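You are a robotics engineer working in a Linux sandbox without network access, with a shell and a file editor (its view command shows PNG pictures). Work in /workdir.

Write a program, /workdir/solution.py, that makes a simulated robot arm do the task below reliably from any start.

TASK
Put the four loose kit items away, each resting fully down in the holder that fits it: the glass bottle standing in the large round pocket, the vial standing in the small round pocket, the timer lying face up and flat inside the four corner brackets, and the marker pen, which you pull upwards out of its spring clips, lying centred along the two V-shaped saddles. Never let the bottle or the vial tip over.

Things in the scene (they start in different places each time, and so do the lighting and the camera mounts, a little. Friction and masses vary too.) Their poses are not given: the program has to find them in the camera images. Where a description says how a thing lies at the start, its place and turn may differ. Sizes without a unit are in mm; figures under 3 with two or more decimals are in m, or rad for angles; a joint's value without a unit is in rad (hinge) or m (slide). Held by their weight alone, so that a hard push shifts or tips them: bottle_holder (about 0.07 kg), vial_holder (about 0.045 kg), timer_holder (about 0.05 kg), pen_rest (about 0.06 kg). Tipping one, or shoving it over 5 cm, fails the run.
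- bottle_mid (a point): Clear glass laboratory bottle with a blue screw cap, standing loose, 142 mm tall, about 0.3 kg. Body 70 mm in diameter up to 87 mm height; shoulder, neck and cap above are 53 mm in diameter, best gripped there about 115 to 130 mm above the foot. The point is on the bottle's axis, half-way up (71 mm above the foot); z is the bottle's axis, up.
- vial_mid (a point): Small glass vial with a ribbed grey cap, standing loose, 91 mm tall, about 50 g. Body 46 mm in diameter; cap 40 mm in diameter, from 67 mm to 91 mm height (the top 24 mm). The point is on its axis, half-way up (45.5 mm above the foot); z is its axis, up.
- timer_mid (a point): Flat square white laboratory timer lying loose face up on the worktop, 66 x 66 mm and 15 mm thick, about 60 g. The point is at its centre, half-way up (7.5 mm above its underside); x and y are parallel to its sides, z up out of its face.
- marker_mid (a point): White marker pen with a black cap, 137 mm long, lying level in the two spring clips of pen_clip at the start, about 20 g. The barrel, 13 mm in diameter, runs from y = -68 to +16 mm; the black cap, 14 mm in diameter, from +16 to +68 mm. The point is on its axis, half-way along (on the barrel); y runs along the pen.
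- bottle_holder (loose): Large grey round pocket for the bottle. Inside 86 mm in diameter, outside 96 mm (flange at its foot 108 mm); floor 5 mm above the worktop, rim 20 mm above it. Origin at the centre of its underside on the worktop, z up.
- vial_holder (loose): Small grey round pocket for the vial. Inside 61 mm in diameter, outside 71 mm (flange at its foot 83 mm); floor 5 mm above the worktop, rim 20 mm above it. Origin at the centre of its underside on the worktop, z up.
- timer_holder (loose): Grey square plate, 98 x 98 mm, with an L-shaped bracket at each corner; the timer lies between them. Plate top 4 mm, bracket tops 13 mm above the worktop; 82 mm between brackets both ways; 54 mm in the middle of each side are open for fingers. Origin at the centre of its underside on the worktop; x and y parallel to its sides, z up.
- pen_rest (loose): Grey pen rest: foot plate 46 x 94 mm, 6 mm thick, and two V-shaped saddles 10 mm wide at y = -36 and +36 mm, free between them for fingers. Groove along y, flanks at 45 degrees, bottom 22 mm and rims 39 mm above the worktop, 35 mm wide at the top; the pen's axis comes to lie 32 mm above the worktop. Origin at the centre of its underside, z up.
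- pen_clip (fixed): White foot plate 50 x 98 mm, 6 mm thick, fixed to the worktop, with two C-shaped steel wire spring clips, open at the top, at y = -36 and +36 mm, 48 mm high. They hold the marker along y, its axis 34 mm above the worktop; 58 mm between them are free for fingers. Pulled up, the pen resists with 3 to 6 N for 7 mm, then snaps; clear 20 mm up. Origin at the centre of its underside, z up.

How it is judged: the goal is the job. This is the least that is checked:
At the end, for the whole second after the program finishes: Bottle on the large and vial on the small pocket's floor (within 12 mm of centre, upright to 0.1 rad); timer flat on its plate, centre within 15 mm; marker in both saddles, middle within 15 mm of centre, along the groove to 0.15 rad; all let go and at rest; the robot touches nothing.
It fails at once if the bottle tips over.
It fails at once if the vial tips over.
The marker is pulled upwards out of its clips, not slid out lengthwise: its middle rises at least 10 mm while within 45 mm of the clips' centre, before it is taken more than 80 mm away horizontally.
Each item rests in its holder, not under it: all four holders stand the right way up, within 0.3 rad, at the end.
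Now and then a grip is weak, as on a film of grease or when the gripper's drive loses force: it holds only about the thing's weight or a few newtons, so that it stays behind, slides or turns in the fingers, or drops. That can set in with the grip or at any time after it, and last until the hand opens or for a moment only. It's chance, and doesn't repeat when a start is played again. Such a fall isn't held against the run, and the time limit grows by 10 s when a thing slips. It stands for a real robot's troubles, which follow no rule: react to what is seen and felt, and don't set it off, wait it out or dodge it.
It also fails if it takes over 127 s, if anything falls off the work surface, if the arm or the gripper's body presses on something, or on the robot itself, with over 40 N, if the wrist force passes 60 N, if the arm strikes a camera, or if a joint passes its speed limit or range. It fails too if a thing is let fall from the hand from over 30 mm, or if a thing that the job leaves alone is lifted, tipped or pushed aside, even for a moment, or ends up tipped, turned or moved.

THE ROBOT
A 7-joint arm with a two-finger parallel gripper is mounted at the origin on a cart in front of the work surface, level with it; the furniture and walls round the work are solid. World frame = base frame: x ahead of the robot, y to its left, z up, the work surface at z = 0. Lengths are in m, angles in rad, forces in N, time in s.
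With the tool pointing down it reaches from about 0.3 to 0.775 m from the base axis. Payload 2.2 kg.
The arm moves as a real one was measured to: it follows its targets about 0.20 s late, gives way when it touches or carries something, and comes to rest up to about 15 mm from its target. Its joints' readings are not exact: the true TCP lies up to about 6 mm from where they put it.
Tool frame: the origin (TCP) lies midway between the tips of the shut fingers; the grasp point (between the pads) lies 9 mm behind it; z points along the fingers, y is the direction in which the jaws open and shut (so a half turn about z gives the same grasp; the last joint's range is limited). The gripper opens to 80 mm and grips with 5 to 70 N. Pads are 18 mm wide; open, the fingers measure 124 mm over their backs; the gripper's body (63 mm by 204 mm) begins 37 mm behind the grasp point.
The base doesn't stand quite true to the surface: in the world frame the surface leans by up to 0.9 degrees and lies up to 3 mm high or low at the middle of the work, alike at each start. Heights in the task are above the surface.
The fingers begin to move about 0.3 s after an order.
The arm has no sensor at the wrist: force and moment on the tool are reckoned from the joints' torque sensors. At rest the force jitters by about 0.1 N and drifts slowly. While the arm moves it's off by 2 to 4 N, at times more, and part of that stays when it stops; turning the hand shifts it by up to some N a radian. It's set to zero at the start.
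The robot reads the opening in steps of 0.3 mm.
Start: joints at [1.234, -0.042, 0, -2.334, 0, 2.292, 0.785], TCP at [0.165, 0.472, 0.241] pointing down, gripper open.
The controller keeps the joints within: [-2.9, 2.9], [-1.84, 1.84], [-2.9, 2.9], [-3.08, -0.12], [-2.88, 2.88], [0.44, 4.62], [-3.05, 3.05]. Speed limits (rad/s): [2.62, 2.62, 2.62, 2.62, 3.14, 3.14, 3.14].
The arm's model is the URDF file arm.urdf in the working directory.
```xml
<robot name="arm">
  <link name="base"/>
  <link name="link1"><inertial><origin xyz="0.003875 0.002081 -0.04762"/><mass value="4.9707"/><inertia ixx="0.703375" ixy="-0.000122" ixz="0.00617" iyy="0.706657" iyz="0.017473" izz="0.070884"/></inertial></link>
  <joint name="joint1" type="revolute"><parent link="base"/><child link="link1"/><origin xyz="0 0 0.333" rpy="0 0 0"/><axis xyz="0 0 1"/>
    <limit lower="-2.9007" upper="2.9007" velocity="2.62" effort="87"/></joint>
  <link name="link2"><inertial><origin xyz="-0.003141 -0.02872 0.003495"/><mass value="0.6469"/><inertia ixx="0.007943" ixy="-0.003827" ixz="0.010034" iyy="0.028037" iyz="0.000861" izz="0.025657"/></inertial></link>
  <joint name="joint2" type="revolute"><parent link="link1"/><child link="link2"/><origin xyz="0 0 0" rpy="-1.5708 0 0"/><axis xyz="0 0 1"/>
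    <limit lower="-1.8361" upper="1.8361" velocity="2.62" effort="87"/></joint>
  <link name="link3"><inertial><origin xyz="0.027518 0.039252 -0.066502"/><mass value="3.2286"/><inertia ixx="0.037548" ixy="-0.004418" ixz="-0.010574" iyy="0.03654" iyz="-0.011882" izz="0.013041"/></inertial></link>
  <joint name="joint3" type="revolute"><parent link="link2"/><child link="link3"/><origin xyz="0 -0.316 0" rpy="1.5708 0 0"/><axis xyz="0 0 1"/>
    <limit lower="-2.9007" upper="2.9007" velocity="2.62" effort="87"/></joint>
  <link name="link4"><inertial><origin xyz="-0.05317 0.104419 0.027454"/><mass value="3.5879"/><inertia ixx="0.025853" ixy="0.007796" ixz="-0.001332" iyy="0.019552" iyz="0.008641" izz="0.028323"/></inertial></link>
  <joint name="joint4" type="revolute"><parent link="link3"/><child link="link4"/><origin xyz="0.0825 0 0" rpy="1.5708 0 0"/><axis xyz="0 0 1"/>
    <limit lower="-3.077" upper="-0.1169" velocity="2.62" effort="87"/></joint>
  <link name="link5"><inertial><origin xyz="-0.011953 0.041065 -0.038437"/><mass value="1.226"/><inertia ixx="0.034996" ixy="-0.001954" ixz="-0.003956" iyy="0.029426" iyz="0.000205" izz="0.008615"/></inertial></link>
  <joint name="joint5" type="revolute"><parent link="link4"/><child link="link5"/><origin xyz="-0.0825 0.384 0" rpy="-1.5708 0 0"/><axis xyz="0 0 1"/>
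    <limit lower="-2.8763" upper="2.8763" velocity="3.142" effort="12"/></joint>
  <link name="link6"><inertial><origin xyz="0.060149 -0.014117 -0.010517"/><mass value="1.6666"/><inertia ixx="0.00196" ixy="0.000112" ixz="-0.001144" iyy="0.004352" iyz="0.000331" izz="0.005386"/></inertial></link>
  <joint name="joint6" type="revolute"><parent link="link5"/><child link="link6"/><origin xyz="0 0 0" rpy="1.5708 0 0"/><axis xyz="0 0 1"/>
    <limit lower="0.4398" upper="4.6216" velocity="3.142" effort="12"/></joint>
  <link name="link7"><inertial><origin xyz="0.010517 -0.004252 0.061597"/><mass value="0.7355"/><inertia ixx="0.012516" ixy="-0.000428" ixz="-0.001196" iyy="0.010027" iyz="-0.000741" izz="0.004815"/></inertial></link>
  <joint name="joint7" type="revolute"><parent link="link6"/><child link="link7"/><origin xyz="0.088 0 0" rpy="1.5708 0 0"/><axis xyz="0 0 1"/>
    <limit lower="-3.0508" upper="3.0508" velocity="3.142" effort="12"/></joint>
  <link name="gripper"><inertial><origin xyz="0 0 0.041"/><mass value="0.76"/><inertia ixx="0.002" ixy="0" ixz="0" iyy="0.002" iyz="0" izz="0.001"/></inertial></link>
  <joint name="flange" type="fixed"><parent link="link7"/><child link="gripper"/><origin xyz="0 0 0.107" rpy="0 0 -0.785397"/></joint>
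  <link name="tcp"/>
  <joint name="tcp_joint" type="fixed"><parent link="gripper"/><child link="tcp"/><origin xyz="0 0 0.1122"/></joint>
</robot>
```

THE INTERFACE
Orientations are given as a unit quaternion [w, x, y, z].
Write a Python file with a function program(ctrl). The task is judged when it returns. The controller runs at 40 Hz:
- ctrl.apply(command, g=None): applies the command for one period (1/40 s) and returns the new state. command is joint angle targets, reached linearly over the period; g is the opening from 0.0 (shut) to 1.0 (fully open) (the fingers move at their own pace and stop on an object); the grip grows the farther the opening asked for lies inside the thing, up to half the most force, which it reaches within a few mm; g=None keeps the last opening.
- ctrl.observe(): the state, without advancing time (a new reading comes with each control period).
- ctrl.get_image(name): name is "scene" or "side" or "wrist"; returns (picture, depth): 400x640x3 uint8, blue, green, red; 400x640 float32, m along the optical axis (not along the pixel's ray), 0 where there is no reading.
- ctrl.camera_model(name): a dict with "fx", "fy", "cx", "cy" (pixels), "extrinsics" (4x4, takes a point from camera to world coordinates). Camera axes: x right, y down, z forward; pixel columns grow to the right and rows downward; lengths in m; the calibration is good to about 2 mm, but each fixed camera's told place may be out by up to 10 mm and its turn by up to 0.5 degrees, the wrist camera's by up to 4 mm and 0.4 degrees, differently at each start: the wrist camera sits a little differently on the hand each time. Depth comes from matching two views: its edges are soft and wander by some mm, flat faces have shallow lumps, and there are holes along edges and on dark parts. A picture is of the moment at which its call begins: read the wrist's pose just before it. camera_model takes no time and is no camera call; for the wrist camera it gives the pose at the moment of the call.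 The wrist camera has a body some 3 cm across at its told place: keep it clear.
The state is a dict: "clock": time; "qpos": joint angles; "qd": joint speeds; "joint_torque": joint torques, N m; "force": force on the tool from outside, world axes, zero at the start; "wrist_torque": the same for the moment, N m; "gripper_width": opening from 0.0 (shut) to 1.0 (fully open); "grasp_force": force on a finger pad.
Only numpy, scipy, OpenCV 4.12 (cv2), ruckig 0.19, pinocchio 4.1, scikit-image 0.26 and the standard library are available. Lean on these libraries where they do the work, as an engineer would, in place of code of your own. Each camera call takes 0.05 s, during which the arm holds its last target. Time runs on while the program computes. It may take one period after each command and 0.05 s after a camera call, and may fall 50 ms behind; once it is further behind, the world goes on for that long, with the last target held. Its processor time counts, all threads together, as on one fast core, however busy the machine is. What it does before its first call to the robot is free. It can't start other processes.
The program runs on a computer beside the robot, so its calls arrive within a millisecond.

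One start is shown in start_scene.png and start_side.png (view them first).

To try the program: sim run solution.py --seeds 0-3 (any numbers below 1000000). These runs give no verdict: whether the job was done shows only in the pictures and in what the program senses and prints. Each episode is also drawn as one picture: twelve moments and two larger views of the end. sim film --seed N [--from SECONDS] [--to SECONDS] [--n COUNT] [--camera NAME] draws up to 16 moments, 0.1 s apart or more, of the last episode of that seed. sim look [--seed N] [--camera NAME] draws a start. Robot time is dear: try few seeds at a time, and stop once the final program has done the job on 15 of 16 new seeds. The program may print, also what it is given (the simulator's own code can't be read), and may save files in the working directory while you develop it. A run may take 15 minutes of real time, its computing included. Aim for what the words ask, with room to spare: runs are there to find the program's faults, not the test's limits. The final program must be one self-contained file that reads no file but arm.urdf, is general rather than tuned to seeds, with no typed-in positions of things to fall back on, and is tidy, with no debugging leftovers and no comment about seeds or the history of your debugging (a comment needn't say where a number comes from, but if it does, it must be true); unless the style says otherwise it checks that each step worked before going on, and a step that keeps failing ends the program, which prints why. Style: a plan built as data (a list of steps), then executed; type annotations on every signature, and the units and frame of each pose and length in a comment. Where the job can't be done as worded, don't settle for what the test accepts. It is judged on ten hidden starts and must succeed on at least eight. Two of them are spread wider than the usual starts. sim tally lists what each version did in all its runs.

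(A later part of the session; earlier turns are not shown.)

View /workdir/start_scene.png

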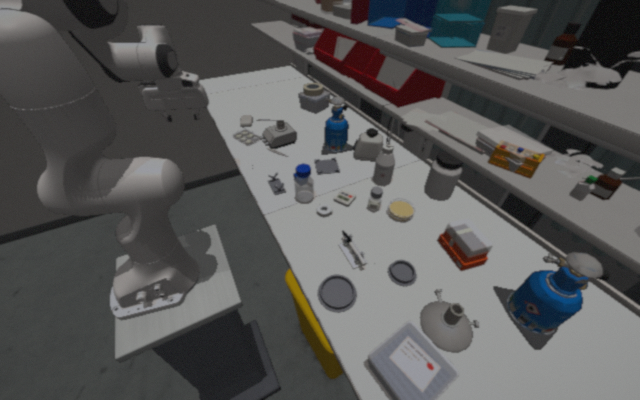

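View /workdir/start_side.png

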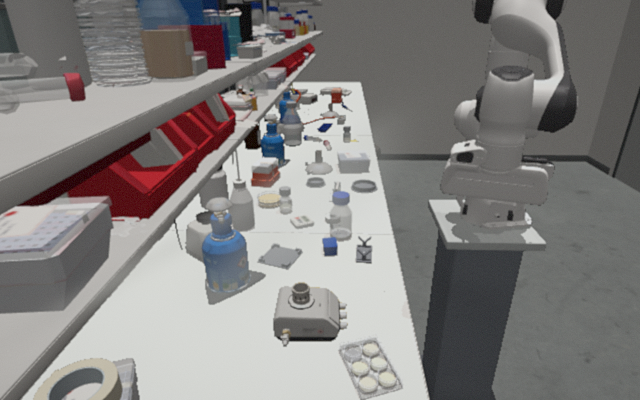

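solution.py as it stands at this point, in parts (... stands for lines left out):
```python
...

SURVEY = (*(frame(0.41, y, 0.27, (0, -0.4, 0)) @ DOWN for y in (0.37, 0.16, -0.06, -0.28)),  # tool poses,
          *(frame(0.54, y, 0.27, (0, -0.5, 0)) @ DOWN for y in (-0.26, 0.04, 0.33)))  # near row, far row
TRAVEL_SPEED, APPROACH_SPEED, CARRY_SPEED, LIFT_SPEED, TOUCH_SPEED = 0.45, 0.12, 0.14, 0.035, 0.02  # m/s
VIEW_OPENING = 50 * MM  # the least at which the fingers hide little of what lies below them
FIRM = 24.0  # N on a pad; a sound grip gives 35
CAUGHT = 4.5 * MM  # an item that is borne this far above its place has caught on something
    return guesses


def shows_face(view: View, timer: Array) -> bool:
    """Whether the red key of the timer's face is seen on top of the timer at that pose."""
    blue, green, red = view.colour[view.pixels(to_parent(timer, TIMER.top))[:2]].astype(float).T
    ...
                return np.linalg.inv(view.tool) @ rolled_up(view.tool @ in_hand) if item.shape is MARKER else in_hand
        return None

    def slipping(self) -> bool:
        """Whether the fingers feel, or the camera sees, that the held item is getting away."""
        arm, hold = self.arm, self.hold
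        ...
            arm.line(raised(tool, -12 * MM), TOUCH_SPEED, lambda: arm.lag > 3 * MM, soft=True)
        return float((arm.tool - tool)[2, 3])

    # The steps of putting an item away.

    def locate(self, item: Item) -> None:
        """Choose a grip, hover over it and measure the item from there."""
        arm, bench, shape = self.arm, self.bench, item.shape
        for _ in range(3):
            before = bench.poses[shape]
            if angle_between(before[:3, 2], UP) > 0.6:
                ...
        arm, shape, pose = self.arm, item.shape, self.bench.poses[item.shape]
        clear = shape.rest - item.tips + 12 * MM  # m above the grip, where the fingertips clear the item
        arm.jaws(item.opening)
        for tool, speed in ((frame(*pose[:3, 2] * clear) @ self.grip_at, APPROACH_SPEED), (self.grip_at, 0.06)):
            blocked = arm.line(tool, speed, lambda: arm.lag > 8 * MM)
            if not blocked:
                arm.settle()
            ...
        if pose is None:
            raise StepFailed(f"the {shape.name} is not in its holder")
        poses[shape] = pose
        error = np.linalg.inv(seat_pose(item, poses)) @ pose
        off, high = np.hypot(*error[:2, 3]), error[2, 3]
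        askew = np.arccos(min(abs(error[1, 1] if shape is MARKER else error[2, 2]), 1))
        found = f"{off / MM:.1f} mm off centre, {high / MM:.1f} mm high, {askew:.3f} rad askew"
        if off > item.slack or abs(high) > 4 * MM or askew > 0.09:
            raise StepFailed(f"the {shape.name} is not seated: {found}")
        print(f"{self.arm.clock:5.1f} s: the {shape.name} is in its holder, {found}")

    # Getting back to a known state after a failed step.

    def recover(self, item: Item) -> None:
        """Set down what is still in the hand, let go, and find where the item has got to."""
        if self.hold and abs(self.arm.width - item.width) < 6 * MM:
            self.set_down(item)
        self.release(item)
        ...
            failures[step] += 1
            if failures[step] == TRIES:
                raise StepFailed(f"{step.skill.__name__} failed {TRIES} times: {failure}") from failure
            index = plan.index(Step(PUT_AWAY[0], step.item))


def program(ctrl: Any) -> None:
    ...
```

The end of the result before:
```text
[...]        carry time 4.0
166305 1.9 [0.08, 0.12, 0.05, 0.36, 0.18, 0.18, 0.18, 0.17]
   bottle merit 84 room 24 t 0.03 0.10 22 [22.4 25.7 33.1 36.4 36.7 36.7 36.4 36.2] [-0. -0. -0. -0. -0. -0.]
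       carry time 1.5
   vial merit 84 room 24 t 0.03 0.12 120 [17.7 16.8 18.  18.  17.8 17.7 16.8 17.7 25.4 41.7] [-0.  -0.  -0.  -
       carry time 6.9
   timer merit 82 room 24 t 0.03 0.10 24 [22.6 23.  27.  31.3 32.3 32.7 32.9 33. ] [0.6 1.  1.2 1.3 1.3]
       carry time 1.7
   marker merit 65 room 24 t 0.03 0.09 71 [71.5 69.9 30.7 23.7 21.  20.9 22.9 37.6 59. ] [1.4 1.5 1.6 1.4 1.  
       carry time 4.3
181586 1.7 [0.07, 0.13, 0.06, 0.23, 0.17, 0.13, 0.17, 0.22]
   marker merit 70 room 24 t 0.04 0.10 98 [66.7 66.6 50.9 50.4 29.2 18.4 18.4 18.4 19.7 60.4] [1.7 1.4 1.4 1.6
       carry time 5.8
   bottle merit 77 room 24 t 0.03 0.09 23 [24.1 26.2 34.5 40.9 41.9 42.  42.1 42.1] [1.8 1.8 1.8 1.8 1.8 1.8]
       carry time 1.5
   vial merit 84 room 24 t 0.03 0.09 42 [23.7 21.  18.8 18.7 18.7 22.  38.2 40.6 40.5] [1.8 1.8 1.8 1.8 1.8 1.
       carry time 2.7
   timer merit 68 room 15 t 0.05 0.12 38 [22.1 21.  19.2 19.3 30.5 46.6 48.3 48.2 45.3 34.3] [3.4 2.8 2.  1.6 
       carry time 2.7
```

```bash
cd /workdir; python3 - <<'E'
s=open('solution.py').read()
def R(a,b):
    global s
    assert s.count(a)==1,(a,s.count(a));s=s.replace(a,b)
def B(a,b,new):
    global s
    i=s.index(a);j=s.index(b,i);s=s[:i]+new+s[j:]
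B('    def slipping(','    # The steps of putting','''    def dropped(self) -> bool:
        """Whether the fingers are no longer as far apart as the held item is wide."""
        return abs(self.arm.width - self.hold.item.width) > 6 * MM

    def slipping(self) -> bool:
        """Whether the fingers feel, or the camera sees, that the held item is getting away."""
        arm, hold = self.arm, self.hold
        if self.dropped() or arm.state["grasp_force"] < FIRM:
            return True
        if arm.clock - hold.checked < 0.15:
            return False
        depths = arm.look().depth[hold.pixels]
        hold.checked = arm.clock
        changed = np.abs(depths - hold.depths)[depths > 0] > 3 * MM
        return bool(changed.sum() > 0.35 * len(changed))

    def lower(self, tool: Array) -> float:
        """Lower the held item to about the tool pose until it is borne; how far above that pose (m)."""
        arm = self.arm
        nearly = raised(tool, min(5 * MM, (arm.target - tool)[2, 3]))
        if not arm.line(nearly, DESCENT_SPEED, lambda: arm.lag > 6 * MM or self.dropped()):
            arm.payload = 0.0
            arm.line(raised(tool, -12 * MM), TOUCH_SPEED, lambda: arm.lag > 3 * MM or self.dropped(), soft=True)
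        return float((arm.tool - tool)[2, 3])

''')
R('if self.hold and abs(self.arm.width - item.width) < 6 * MM:','if self.hold and not self.dropped():')
B('TRAVEL_SPEED, APPROACH','VIEW_OPENING =','''TRAVEL_SPEED, CARRY_SPEED, APPROACH_SPEED = 0.45, 0.14, 0.12  # m/s
DESCENT_SPEED, LIFT_SPEED, TOUCH_SPEED = 0.06, 0.035, 0.02  # m/s
''')
R('''        for tool, speed in ((frame(*pose[:3, 2] * clear) @ self.grip_at, APPROACH_SPEED), (self.grip_at, 0.06)):
''','''        above = frame(*pose[:3, 2] * clear) @ self.grip_at
        for tool, speed in ((above, APPROACH_SPEED), (self.grip_at, DESCENT_SPEED)):
''')
B('        error = np.linalg.inv(seat_pose','        print(f"{self.arm.clock','''        seated, found = seating(item, poses)
        if not seated:
            raise StepFailed(f"the {shape.name} is not seated: {found}")
''')
R('''def shows_face(''','''def seating(item: Item, poses: dict[Shape, Array]) -> tuple[bool, str]:
    """Whether the item rests fully down in its holder with the parts at `poses`, and how it lies."""
    error = np.linalg.inv(seat_pose(item, poses)) @ poses[item.shape]  # pose in its seat's frame
    off, high = np.hypot(*error[:2, 3]), error[2, 3]  # m
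    askew = np.arccos(min(abs(error[1, 1] if item.shape is MARKER else error[2, 2]), 1))  # rad
    return (bool(off < item.slack and abs(high) < 4 * MM and askew < 0.09),
            f"{off / MM:.1f} mm off centre, {high / MM:.1f} mm high, {askew:.3f} rad askew")


def shows_face(''')
R('''            index = plan.index(Step(PUT_AWAY[0], step.item))
''','''            fell_into_place = seating(step.item, robot.bench.poses)[0]
            index = plan.index(Step(PUT_AWAY[-1 if fell_into_place else 0], step.item))
''')
R('''        arm, bench, shape = self.arm, self.bench, item.shape
        for _ in range(3):''','''        arm, bench, shape = self.arm, self.bench, item.shape
        for _ in range(3):''')
open('solution.py','w').write(s)
E
awk 'length>120{print FILENAME": "FNR": "length}' solution.py; wc -l solution.py; cat solution.py | sed -n 1,620p
```

```text
solution.py: 735: 124
1316 solution.py
"""Put a bottle, a vial, a timer and a marker pen away in their holders.

The wrist camera surveys the bench and the parts are found in its height map. A plan (a list of
steps) is then built and executed. Every step checks its result; after a failed step the item is
set down, found again and taken up anew, and a step that keeps failing ends the program.

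Units: m, rad, s, N. A pose is a 4x4 matrix that takes points of the named frame to the world
(robot base) frame, unless its comment names another. Tool frame: origin at the fingertips (TCP),
z along the fingers, y across the jaws; the wrist camera sits on its +x side.
"""
from __future__ import annotations

import itertools
from dataclasses import dataclass
from functools import cached_property
from typing import Any, Callable, Iterable, Sequence

import cv2
import numpy as np
import pinocchio as pin
import ruckig
from scipy import ndimage
from scipy.interpolate import CubicSpline
from scipy.optimize import least_squares
from scipy.spatial.transform import Rotation
from skimage.graph import MCP_Geometric

Array = np.ndarray
MM = 1e-3  # m


class StepFailed(Exception):
    """A step did not have the result it should have had."""


# ---------------------------------------------------------------------------------- geometry

def frame(x: float = 0, y: float = 0, z: float = 0, turn: Sequence[float] = (0, 0, 0)) -> Array:
    """Pose from a position (m) and a rotation vector (rad), both in the parent frame."""
    pose = np.eye(4)
    pose[:3, :3] = pin.exp3(np.asarray(turn, float))
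    pose[:3, 3] = x, y, z
    return pose


def spin(angle: float) -> Array:
    """Pose turned about the parent's z axis (rad)."""
    return frame(turn=(0, 0, angle))


def raised(pose: Array, height: float) -> Array:
    """The pose moved along the world's z axis (m)."""
    return frame(z=height) @ pose


def to_parent(pose: Array, points: Array) -> Array:
    """Points (m) of the pose's own frame, in its parent frame."""
    return points @ pose[:3, :3].T + pose[:3, 3]


def to_local(pose: Array, points: Array) -> Array:
    """Points (m) of the pose's parent frame, in its own frame."""
    return (points - pose[:3, 3]) @ pose[:3, :3]


def angle_between(a: Array, b: Array) -> float:
    """Angle (rad) between two unit vectors."""
    return float(np.arccos(np.clip(a @ b, -1, 1)))


def lattice(*axes: Array) -> Array:
    """All combinations of the axes' values, one per row."""
    return np.stack(np.meshgrid(*axes, indexing="ij"), -1).reshape(-1, len(axes))


# ------------------------------------------------------------------------------------ shapes

@dataclass(frozen=True, eq=False)
class Solid:
    """A box, or a tube about its own z axis."""
    pose: Array  # of its centre, in the shape's frame
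    half: Array  # m; box: half sizes in x, y, z; tube: half wall thickness, half length
    radius: float | None = None  # m, of the middle of the tube's wall; None for a box

    def distance(self, points: Array) -> Array:
        """Signed distance (m) of points given in the shape's frame."""
        x, y, z = to_local(self.pose, points).T
        axes = (x, y, z) if self.radius is None else (np.hypot(x, y) - self.radius, z)
        beyond = np.abs(axes) - self.half[:, None]
        return np.sqrt((np.maximum(beyond, 0) ** 2).sum(0)) + np.minimum(beyond.max(0), 0)


def box(centre: Sequence[float], size: Sequence[float], turn: Sequence[float] = (0, 0, 0)) -> Solid:
    """Box by its centre and size in mm and its rotation vector in rad, in the shape's frame."""
    return Solid(frame(*np.multiply(centre, MM), turn), np.multiply(size, MM / 2))


def tube(outer: float, start: float, end: float, inner: float = 0, along_y: bool = False) -> Solid:
    """Tube or rod on the shape's z (or y) axis; diameters and the ends' coordinates in mm."""
    middle = (start + end) / 2 * MM
    pose = frame(y=middle, turn=(np.pi / 2, 0, 0)) if along_y else frame(z=middle)
    wall, radius = ((outer - inner) / 4, (outer + inner) / 4) if inner else (outer / 2, 0)
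    return Solid(pose, np.array([wall, (end - start) / 2]) * MM, radius * MM)


@dataclass(frozen=True, eq=False)
class Shape:
    """A union of solids that looks the same after each of `symmetry` equal turns about z."""
    name: str
    solids: tuple[Solid, ...]
    symmetry: int  # 0: round
    rest: float = 0.0  # m, its origin above the worktop when it lies on it

    def distance(self, points: Array) -> Array:
        """Signed distance (m) of points given in the shape's frame."""
        return np.min([solid.distance(points) for solid in self.solids], 0)

    @cached_property
    def top(self) -> Array:
        """Points (m, shape's frame) 1.5 mm apart on the surface that is seen from above."""
        span = np.arange(-72, 72.1, 1.5) * MM
        points = lattice(span, span, np.array([0.1]))
        for _ in range(80):
            points[:, 2] -= self.distance(points)
            points = points[points[:, 2] > -self.rest - 2 * MM]
        return points[self.distance(points) < 0.2 * MM]

    @cached_property
    def underside(self) -> Array:
        """Some 100 points (m, shape's frame) spread over the patch of worktop that it covers."""
        return self.top[::len(self.top) // 100 + 1] * (1, 1, 0) - (0, 0, self.rest)

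    @cached_property
    def radius(self) -> float:
        """Its farthest point from its z axis (m)."""
        return float(np.hypot(*self.top[:, :2].T).max())


SIGNS = (-1, 1)
SUNK = 20  # mm that the holders' feet are continued into the worktop, so that its points bound them
BOTTLE = Shape("bottle", (tube(70, -71, 14), tube(64, -71, 21), tube(56, -71, 28), tube(46, -71, 71),
                          tube(53, 48, 71)), 0, 71 * MM)
VIAL = Shape("vial", (tube(46, -45.5, 6), tube(34, -45.5, 45.5), tube(40, 21.5, 44)), 0, 45.5 * MM)
TIMER = Shape("timer", (box((0, 0, 0), (63.5, 63.5, 15)),), 4, 7.5 * MM)  # as seen: its edges are rounded
MARKER = Shape("marker", (tube(13.5, -68, 68, along_y=True),), 2, 7 * MM)
TALL = (BOTTLE, VIAL)


def pocket(name: str, inner: float, outer: float, flange: float) -> Shape:
    """Round pocket by its diameters in mm."""
    return Shape(name, (tube(outer, -SUNK, 20, inner), tube(outer, -SUNK, 5), tube(flange, -SUNK, 3)), 0)


def plate(x: float, y: float, top: float) -> Solid:
    """Foot plate by its sizes in mm."""
    return box((0, 0, (top - SUNK) / 2), (x, y, top + SUNK))


BOTTLE_HOLDER = pocket("bottle holder", 86, 96, 108)
VIAL_HOLDER = pocket("vial holder", 61, 71, 83)
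TIMER_HOLDER = Shape("timer holder", (
    plate(98, 98, 4),
    *(box((43.5 * a, 36.5 * b, 6.5), (5, 19, 13)) for a in SIGNS for b in SIGNS),
    *(box((36.5 * a, 43.5 * b, 6.5), (19, 5, 13)) for a in SIGNS for b in SIGNS)), 4)
PEN_REST = Shape("pen rest", (
    plate(46, 94, 6),
    *(box((0, 36 * b, 11), (10, 10, 22)) for b in SIGNS),
    *(box((10 * a, 36 * b, 29), (25, 10, 4), (0, -a * np.pi / 4, 0)) for a in SIGNS for b in SIGNS)), 2)
CLIP_HEIGHT = 34 * MM  # m, the marker's axis above the worktop while it is in its clips
PEN_CLIP = Shape("pen clip", (
    plate(50, 98, 6),
    *(box((10 * a, 36 * b, 24), (6, 10, 48)) for a in SIGNS for b in SIGNS)), 2)
LOADED_CLIP = Shape("pen clip with the marker", (
    *PEN_CLIP.solids, Solid(frame(z=CLIP_HEIGHT) @ MARKER.solids[0].pose, MARKER.solids[0].half, 0.0)), 2)


@dataclass(frozen=True, eq=False)
class Item:
    """A thing to put away, and how to handle it."""
    shape: Shape
    holder: Shape
    seat: float  # m, its origin above the holder's when it rests in it
    slack: float  # m, how far from the holder's centre it may rest
    weight: float  # N
    width: float  # m between the pads when it is gripped
    opening: float  # m between the pads when they pass it
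    tips: float  # m, z of the fingertips in its frame when it is gripped
    jaw_turn: float = 0.0  # rad about its z axis, from its y axis to the jaws' direction
    leans: tuple[float, ...] = (0.0,)  # rad about the jaws' direction by which the hand may lean
    shifts: tuple[float, ...] = (0.0,)  # m along the tool's x by which its middle may lie off the fingers


ITEMS = (
    Item(BOTTLE, BOTTLE_HOLDER, 76 * MM, 10 * MM, 2.9, 53 * MM, 80 * MM, 40 * MM, leans=(0.0, -0.3, 0.3)),
    Item(VIAL, VIAL_HOLDER, 50.5 * MM, 10 * MM, 0.5, 40 * MM, 70 * MM, 25 * MM),
    Item(TIMER, TIMER_HOLDER, 11.5 * MM, 12 * MM, 0.6, 66 * MM, 80 * MM, -4.5 * MM),
    Item(MARKER, PEN_REST, 32 * MM, 10 * MM, 0.2, 13 * MM, 27 * MM, -10 * MM, jaw_turn=np.pi / 2,
         shifts=(0.0, 15 * MM, 55 * MM)),
)


# -------------------------------------------------------------------------------- perception

ON_WORKTOP = (0, 1, 5)  # the freedoms of a fit: 0-2 shift along, 3-5 turn about the shape's x, y, z
ANY_WAY = (0, 1, 2, 3, 4, 5)
SEEN = 0.55  # least support of a pose that is believed


def fit_shape(shape: Shape, guess: Array, points: Array, freedoms: Sequence[int],
              ground: Array | None = None) -> Array:
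    """Pose near `guess` that lays the shape's surface on the points (m); all in one frame.

    If `ground` (a pose with z = 0 in the worktop) is given, points may lie on the worktop instead.
    Points level with a loose item's underside belong to what it rests on and are left out.
    """
    lever = np.array([1, 1, 1, 20, 20, 20])[list(freedoms)]  # rad per m of a turning parameter

    def moved(pose: Array, step: Array) -> Array:
        twist = np.zeros(6)
        twist[list(freedoms)] = step * lever * MM
        return pose @ frame(*twist[:3], twist[3:])

    def misfit(step: Array, pose: Array, near: Array, height: Array) -> Array:
        off = np.minimum(shape.distance(to_local(moved(pose, step), near)), height)
        return np.r_[off / MM, 0.2 * step]

    pose = guess
    points = points[np.abs(points - guess[:3, 3]).max(1) < 0.09]
    points = points[::len(points) // 12000 + 1]
    for band, scale in ((12 * MM, 3.0), (4 * MM, 1.0)):
        local = to_local(pose, points)
        above_support = local[:, 2] > 4 * MM - shape.rest if shape.rest else True
        near = points[(shape.distance(local) < band) & above_support]
        near = near[::len(near) // 1500 + 1]
        if len(near) < 30:
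            break
        height = np.full(len(near), np.inf) if ground is None else to_local(ground, near)[:, 2]
        result = least_squares(misfit, np.zeros(len(lever)), args=(pose, near, height), loss="cauchy",
                               f_scale=scale, max_nfev=12, ftol=1e-4, x_scale=5.0)
        pose = moved(pose, result.x)
    return pose


@dataclass(eq=False)
class View:
    """One picture with its depth."""
    colour: Array  # blue, green, red
    depth: Array  # m along the optical axis, 0 where there is no reading
    lens: Array  # fx, fy, cx, cy in pixels
    camera: Array  # pose of the camera
    tool: Array  # pose of the tool at that moment

    @cached_property
    def points(self) -> Array:
        """The readings (m, world frame), without those smeared across an edge."""
        fx, fy, cx, cy = self.lens
        depth = cv2.medianBlur(self.depth, 3)
        window = np.ones((3, 3), np.uint8)
        nearest, farthest = cv2.erode(depth, window), cv2.dilate(depth, window)
        rows, cols = np.nonzero((nearest > 0) & (farthest - nearest < 0.03 * nearest) & (depth < 2))
        rays = np.c_[(cols - cx) / fx, (rows - cy) / fy, np.ones(len(rows))]
        return to_parent(self.camera, rays * depth[rows, cols, None])

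    @cached_property
    def bench_points(self) -> Array:
        """The readings (m, world frame) that lie beyond the fingertips."""
        return self.points[to_local(self.tool, self.points)[:, 2] > 8 * MM]

    @cached_property
    def ground(self) -> Array:
        """Pose of the worktop as this picture shows it: z = 0 in it, x and y as the world's."""
        points = self.points[::15]
        points = points[(np.abs(points[:, 2]) < 0.025) & (points[:, 0] > BENCH[0][0])]
        if len(points) < 300:
            raise StepFailed("the worktop is not in view")
        terms = np.c_[points[:, :2], np.ones(len(points))]
        inliers = np.ones(len(points), bool)
        for band in np.array([8, 4, 3, 2, 1.5, 1.5, 1.5]) * MM:
            plane = np.linalg.lstsq(terms[inliers], points[inliers, 2])[0]
            inliers = np.abs(terms @ plane - points[:, 2]) < band
        return frame(z=plane[2], turn=(plane[1], -plane[0], 0))

    def pixels(self, points: Array) -> tuple[Array, Array, Array]:
        """Row, column and depth (m) of those points (m, world frame) that fall in the picture."""
        fx, fy, cx, cy = self.lens
        x, y, z = to_local(self.camera, points).T
        rows, cols = np.rint(y / z * fy + cy).astype(int), np.rint(x / z * fx + cx).astype(int)
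        inside = (z > 0) & (rows >= 0) & (rows < self.depth.shape[0]) & (cols >= 0) & (cols < self.depth.shape[1])
        return rows[inside], cols[inside], z[inside]

    def support(self, shape: Shape, pose: Array) -> float:
        """Share of the shape's top that is seen where the pose puts it, of all that isn't hidden."""
        rows, cols, expected = self.pixels(to_parent(pose, shape.top))
        seen = self.depth[rows, cols]
        behind = (seen - expected)[seen > 0]
        agree, absent = (np.abs(behind) < 3 * MM).sum(), (behind >= 3 * MM).sum()
        return float(agree / max(agree + absent, 0.3 * len(shape.top)))

    def fit_standing(self, shape: Shape, guess: Array) -> Array:
        """Pose near `guess` of a shape that rests on the worktop."""
        x, y, _ = to_local(self.ground, guess[:3, 3])
        start = self.ground @ frame(x, y, shape.rest, (0, 0, np.arctan2(guess[1, 0], guess[0, 0])))
        freedoms = ON_WORKTOP if shape.symmetry else ON_WORKTOP[:2]
        return fit_shape(shape, start, self.points, freedoms, self.ground)


BENCH = ((0.28, 0.88), (-0.66, 0.66))  # m, world x and y range that is mapped
CELL = 3 * MM
GRID = tuple(round((high - low) / CELL) for low, high in BENCH)
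CORNER = np.array([BENCH[0][0], BENCH[1][0]])  # m, world x and y of the map's first corner
CENTRES = CORNER + (np.stack(np.indices(GRID), -1) + 0.5) * CELL  # m, world x and y of each cell
OUT_OF_REACH = np.linalg.norm(CENTRES, axis=-1) > 0.775


def cells(points: Array) -> tuple[Array, Array]:
    """Map indices of points (m, world frame); those outside go to the map's border."""
    index = np.floor((points[..., :2] - CORNER) / CELL).astype(int)
    return index[..., 0].clip(0, GRID[0] - 1), index[..., 1].clip(0, GRID[1] - 1)


def height_map(points: Array) -> Array:
    """Greatest z (m) of the points in each cell; NaN where there are none, and on the border."""
    heights = np.full(GRID, -np.inf, np.float32)
    np.maximum.at(heights, cells(points), points[:, 2].astype(np.float32))
    heights[[0, -1]] = heights[:, [0, -1]] = -np.inf
    return np.where(heights > -0.02, heights, np.nan)


def fuse(views: Sequence[View]) -> Array:
    """Height (m) above the worktop of each cell, from the nearest view that sees it."""
< truncated lines 333-340 >
...""Round structuring element for the map, radius in m."""
    size = 2 * round(radius / CELL) + 1
    return cv2.getStructuringElement(cv2.MORPH_ELLIPSE, (size, size))


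def templates(shape: Shape) -> list[tuple[float, Array, Array]]:
    """Turn (rad), height map (m) and mask of the shape with a rim of bare worktop, for each turn."""
    turns = np.arange(0, 2 * np.pi / shape.symmetry - 1e-6, np.radians(7.5)) if shape.symmetry else [0.0]
    half = int(shape.radius / CELL) + 5
    result = []
    for turn in turns:
        points = to_parent(frame(z=shape.rest) @ spin(turn), shape.top)
        heights = np.zeros((2 * half + 1,) * 2, np.float32)
        np.maximum.at(heights, tuple(np.rint(points[:, :2] / CELL).astype(int).T + half), points[:, 2])
        result.append((turn, heights, cv2.dilate((heights > 0).astype(np.float32), disc(9 * MM))))
    return result


def match(heights: Array, shape_templates: list[tuple[float, Array, Array]]) -> tuple[float, Array]:
    """Misfit (0: perfect, 1: bare worktop) and pose on the plane z = 0 of the best match in the map."""
    tallest = shape_templates[0][1].max()
    seen = np.isfinite(heights).astype(np.float32)
    flat = np.nan_to_num(heights).clip(0, tallest + 10 * MM)
    best = (np.inf, np.eye(4))
    for turn, template, mask in shape_templates:
        energy = (template ** 2).sum()
        squares, products, covered = (cv2.matchTemplate(image, kernel, cv2.TM_CCORR) for image, kernel in
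                                      ((flat ** 2, mask), (flat, template), (seen, template ** 2)))
        misfit = (squares - 2 * products + covered + 0.6 * (energy - covered)) / energy
        edge = len(template) // 2
        misfit[OUT_OF_REACH[edge:-edge, edge:-edge]] = np.inf
        index = np.unravel_index(misfit.argmin(), misfit.shape)
        if misfit[index] < best[0]:
            x, y = CORNER + (np.array(index) + len(template) / 2) * CELL
            best = (float(misfit[index]), frame(x, y, turn=(0, 0, turn)))
    return best


def detect(shape: Shape, shape_templates: list[tuple[float, Array, Array]], heights: Array,
           views: Sequence[View]) -> Array:
    """Pose of the shape on the worktop: the best of the map's matches that a picture bears out."""
    heights = heights.copy()
    for _ in range(4):
        misfit, guess = match(heights, shape_templates)
        if misfit > 0.6:
            break
        for view in sorted(views, key=lambda view: np.linalg.norm((view.camera - guess)[:2, 3]))[:2]:
            pose = view.fit_standing(shape, guess)
            if view.support(shape, pose) > SEEN:
                return pose
        heights[np.linalg.norm(CENTRES - guess[:2, 3], axis=-1) < shape.radius] = 0
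    raise StepFailed(f"the {shape.name} is not to be seen on the bench")


def camera_offset(view: View) -> Array:
    """Error (m, tool frame) of the wrist camera's told place, from three faces of an open pad."""
    points = to_local(view.tool, view.points)
    points = points[points[:, 2] < 10 * MM] / MM
    faces = (((3, 42, -15), (15, 48, -7), 0, 8.75),  # corners of a search box, axis, true place; mm
             ((-5, 34, -14), (4, 46, -6), 1, 40.0),
             ((-5, 42, -24), (4, 46, -13), 2, -18.4))
    offset = np.zeros(3)
    for _ in range(3):
        for low, high, axis, place in faces:
            face = points[((points - offset > low) & (points - offset < high)).all(1), axis]
            if len(face) >= 20:
                offset[axis] = np.median(face) - place
    return offset * MM


# ------------------------------------------------------------------------------------- the arm

PERIOD = 1 / 40  # s
STROKE = 80 * MM  # the jaws' widest opening
GRASP_POINT = 9 * MM  # behind the fingertips
DOWN = frame(turn=(np.pi, 0, 0))  # tool pointing down, its x along the parent's
UP = np.array([0.0, 0.0, 1.0])


def heading(tool: Array) -> float:
    """Turn (rad) of a downward tool about the world's z, unwrapped as the last joint takes it."""
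    bearing = np.arctan2(tool[1, 3], tool[0, 3]) + np.pi / 4
    return float(bearing + (np.arctan2(tool[1, 0], tool[0, 0]) - bearing + np.pi) % (2 * np.pi) - np.pi)


def reachable(tool: Array) -> bool:
    """Whether the arm takes this downward tool pose with its joints well within their ranges."""
    last_joint = np.arctan2(tool[1, 3], tool[0, 3]) + np.pi / 4 - heading(tool)
    return bool(abs(last_joint) < 2.75 and 0.29 < np.hypot(*tool[:2, 3]) < 0.79 and tool[2, 2] < -0.8)


def blend(start: Array, end: Array, count: int) -> Array:
    """Tool poses evenly along the straight line between two, turning as the last joint can."""
    turn = heading(end) - heading(start)
    lean = pin.log3(start[:3, :3].T @ (spin(-turn) @ end)[:3, :3])
    shares = np.linspace(0, 1, count)
    poses = np.array([spin(turn * share) @ start @ frame(turn=lean * share) for share in shares])
    poses[:, :3, 3] = np.linspace(start[:3, 3], end[:3, 3], count)
    return poses


class Arm:
    """Moves the soft, lagging arm accurately, works the gripper and takes pictures."""

    # The arm's response, identified from recorded motions; per joint, or per tool axis (3 + 3).
    DELAY = 0.06  # s
    JOINT_STIFFNESS = np.diag([40, 30, 50, 25, 35, 25, 10])  # N m/rad
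    JOINT_DAMPING = np.diag([4.3, 6.5, 5.3, 5.5, 3.7, 2.3, 1.25])  # N m s/rad
    TOOL_STIFFNESS = np.diag([280] * 3 + [11] * 3)  # N/m, N m/rad
    TOOL_DAMPING = np.diag([28] * 3 + [1.4] * 3)  # N s/m, N m s/rad
    ROTOR_INERTIA = np.diag([0.05, 0.05, 0.1, 0.15, 0.07, 0.03, 0.05])  # kg m^2
    FRICTION = np.array([0.4, 0.77, 0.45, 0.54, 1.04, 0.59, 0.32])  # N m
    DRAG = np.array([-0.08, -0.57, 0, 0.28, 0.2, 0.14, 0])  # N m, the same in both directions

    def __init__(self, ctrl: Any) -> None:
        self.model = pin.buildModelFromUrdf("arm.urdf")
        self.data = self.model.createData()
        self.tcp = self.model.getFrameId("tcp")
        self.ctrl = ctrl
        self.state = ctrl.observe()
        self.goal = np.array(self.state["qpos"])  # rad, where the joints should be
        self.past = [(self.clock - 1, self.goal), (self.clock, self.goal)]  # s, rad
        self.lag = 0.0  # m, how far the tool is above where it should be by now
        self.trim = np.zeros(6)  # m and rad, world frame: the tool's integrated error
        self.payload = 0.0  # N
        self.opening = STROKE  # m, ordered
        self.camera_error = np.zeros(3)  # m, tool frame

    @property
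    def clock(self) -> float:
        """Time (s) of the last reading."""
        return self.state["clock"]

    @property
    def width(self) -> float:
        """Measured opening (m)."""
        return self.state["gripper_width"] * STROKE

    @property
    def tool(self) -> Array:
        """Measured tool pose."""
        return self.forward(self.state["qpos"])

    @property
    def target(self) -> Array:
        """Pose that the tool should have."""
        return self.forward(self.goal)

    def forward(self, joints: Array) -> Array:
        """Tool pose at the joint angles (rad)."""
        pin.framesForwardKinematics(self.model, self.data, np.asarray(joints))
        return self.data.oMf[self.tcp].homogeneous

    def jacobian(self, joints: Array) -> Array:
        """Tool Jacobian in world axes at the joint angles (rad)."""
        return pin.computeFrameJacobian(self.model, self.data, joints, self.tcp, pin.LOCAL_WORLD_ALIGNED)

    def inverse(self, tool: Array, joints: Array) -> Array:
        """Joint angles (rad) for a tool pose, near the given ones and with the same third joint."""
        joints = joints.copy()
        moving = [0, 1, 3, 4, 5, 6]
        for _ in range(20):
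            now = self.forward(joints)
            error = np.r_[tool[:3, 3] - now[:3, 3], pin.log3(tool[:3, :3] @ now[:3, :3].T)]
            if np.abs(error).max() < 1e-6:
                low, high = self.model.lowerPositionLimit, self.model.upperPositionLimit
                if ((joints > low + 0.06) & (joints < high - 0.06)).all():
                    return joints
                break
            joints[moving] += np.linalg.solve(self.jacobian(joints)[:, moving], error).clip(-0.3, 0.3)
        raise StepFailed(f"the arm cannot reach {tool[:3, 3].round(3)}")

    def servo(self, speed: Array | float = 0.0, acceleration: Array | float = 0.0, soft: bool = False) -> None:
        """One period towards the goal, which has that speed (rad/s) and acceleration (rad/s^2).

        The torques the motion needs are fed forward as offsets of the arm's springs. `soft` leaves
        out the integral action, which would press ever harder on whatever the hand is touching.
        """
        speed, acceleration = np.zeros(7) + speed, np.zeros(7) + acceleration
        times, goals = zip(*self.past)
        due = np.array([np.interp(self.clock - self.DELAY, times, joint) for joint in np.transpose(goals)])
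        error = due - self.state["qpos"]
        jacobian = self.jacobian(self.goal)
        self.lag = -jacobian[2] @ error
        if not soft:
            limit = np.array([4 * MM] * 3 + [0.01] * 3)
            gain = 3 / (1 + (np.linalg.norm(self.goal - due) / 0.02) ** 2)  # 1/s, fades with speed
            self.trim = (self.trim + gain * PERIOD * (jacobian @ error).clip(-limit, limit)).clip(-4 * limit, 4 * limit)
        torque = ((pin.crba(self.model, self.data, self.goal) + self.ROTOR_INERTIA) @ acceleration
                  + (self.JOINT_DAMPING + jacobian.T @ self.TOOL_DAMPING @ jacobian) @ speed
                  + self.FRICTION * (speed / 0.02 + error / 0.0015).clip(-1, 1) + self.DRAG
                  + jacobian[2] * self.payload)
        stiffness = self.JOINT_STIFFNESS + jacobian.T @ self.TOOL_STIFFNESS @ jacobian
        command = self.goal + 0.5 * error + np.linalg.solve(stiffness, torque) + np.linalg.pinv(jacobian) @ self.trim
        command = command.clip(self.model.lowerPositionLimit + 0.02, self.model.upperPositionLimit - 0.02)
        self.state = self.ctrl.apply(command, self.opening / STROKE)
        self.past = self.past[-6:] + [(self.clock, self.goal)]

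    def follow(self, poses: Array, speed: float, stop: Callable[[], bool] | None = None,
               soft: bool = False) -> bool:
        """Take the tool through the poses at up to `speed` (m/s). True if `stop` ended it early."""
        joints = np.array(list(itertools.accumulate(poses[1:], lambda last, pose: self.inverse(pose, last),
                                                    initial=self.goal)))
        shifts = np.linalg.norm(np.diff(poses[:, :3, 3], axis=0), axis=1)
        turns = (np.abs(np.diff(joints, axis=0)) / (0.55 * self.model.velocityLimit)).max(1) * speed
        steps = np.hypot(shifts, turns) + 1e-7  # m
        along = np.r_[0, np.cumsum(steps)]
        bends = np.abs(CubicSpline(along, joints)(along[1:] - steps / 2, 2)).max(1)  # rad/m^2
        stretch = ndimage.maximum_filter1d(np.maximum(speed * np.sqrt(bends / 6), 1), 7)  # slower through the bends
        along = np.r_[0, np.cumsum(steps * ndimage.gaussian_filter1d(stretch, 2))]
        path = CubicSpline(along, joints)
        order, motion = ruckig.InputParameter(1), ruckig.Trajectory(1)
        order.target_position = [along[-1]]
        order.max_velocity = [min(speed, np.sqrt(10 / (np.abs(path(along, 2)).max() + 1e-6)))]
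        order.max_acceleration, order.max_jerk = [1.2], [8.0]
        ruckig.Ruckig(1).calculate(order, motion)
        self.state = self.ctrl.observe()
        begun, elapsed, stopped = self.clock, 0.0, False
        while elapsed < motion.duration:
            elapsed = min(self.clock + PERIOD - begun, elapsed + 4 * PERIOD, motion.duration)
            begun = self.clock + PERIOD - elapsed
            (place,), (pace,), (push,) = motion.at_time(elapsed)
            self.goal = path(place)
            self.servo(path(place, 1) * pace, path(place, 1) * push + path(place, 2) * pace ** 2, soft)
            if stop and not stopped and stop():
                order.control_interface = ruckig.ControlInterface.Velocity
                order.current_position, order.current_velocity, order.current_acceleration = [place], [pace], [push]
                order.max_acceleration, order.max_jerk = [2.0], [25.0]
                ruckig.Ruckig(1).calculate(order, motion)
                begun, elapsed, stopped = self.clock, 0.0, True
        return stopped

    def line(self, tool: Array, speed: float, stop: Callable[[], bool] | None = None, soft: bool = False) -> bool:
        """Move straight to the tool pose at up to `speed` (m/s). True if `stop` ended it early."""
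        return self.follow(blend(self.target, tool, 12), speed, stop, soft)

    def settle(self, tolerance: float = 1.2 * MM) -> None:
        """Wait, for a second at most, until the tool rests within `tolerance` (m) of its target."""
        for count in range(40):
            self.servo()
            if (count >= 3 and np.abs(self.state["qd"]).max() < 0.025
                    and np.linalg.norm((self.tool - self.target)[:3, 3]) < tolerance):
                return

    def relax(self) -> None:
        """Accept the present pose as the target, so that the hand stops pressing on anything."""
        self.goal = self.inverse(self.tool, self.goal)

    def jaws(self, opening: float) -> None:
        """Order an opening (m) and wait until the fingers have got there or stopped on something."""
        self.opening = opening
        widths = []
        for count in range(80):
            self.servo(soft=True)
            widths.append(self.width)
            if abs(self.width - opening) < 1.5 * MM or (count >= 18 and np.ptp(widths[-5:]) < 0.4 * MM):
                return

    def look(self, name: str = "wrist") -> View:
        """Take a picture."""
        self.state = self.ctrl.observe()
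        tool, model = self.tool, self.ctrl.camera_model(name)
        colour, depth = self.ctrl.get_image(name)
        self.state = self.ctrl.observe()
        camera = np.array(model["extrinsics"])
        if name == "wrist":
            camera[:3, 3] -= tool[:3, :3] @ self.camera_error
        return View(colour, depth, np.array([model[key] for key in ("fx", "fy", "cx", "cy")]), camera, tool)


# ------------------------------------------------------------------------ obstacles and routes

def hand_underside(opening: float) -> Array:
    """Points (m, tool frame) on the lower faces of fingers, gripper body and camera; opening in m."""
    inner = opening / 2 / MM
    fingers = [(x, side * (inner + y), z) for side in SIGNS for x in (-10, 0, 10)
               for y, z in ((0, 0), (11, 0), (17, -16), (22, -26))]
    body = lattice(np.linspace(-32, 32, 6), np.linspace(-102, 102, 17), np.array([-46]))
    camera = lattice(np.linspace(44, 95, 5), np.linspace(-45, 25, 6), np.array([-70]))
    return np.r_[fingers, body, camera] * MM


HAND_TOP = np.r_[lattice(np.array(SIGNS) * 45, np.array(SIGNS) * 45, np.array([-305])),  # wrist
```

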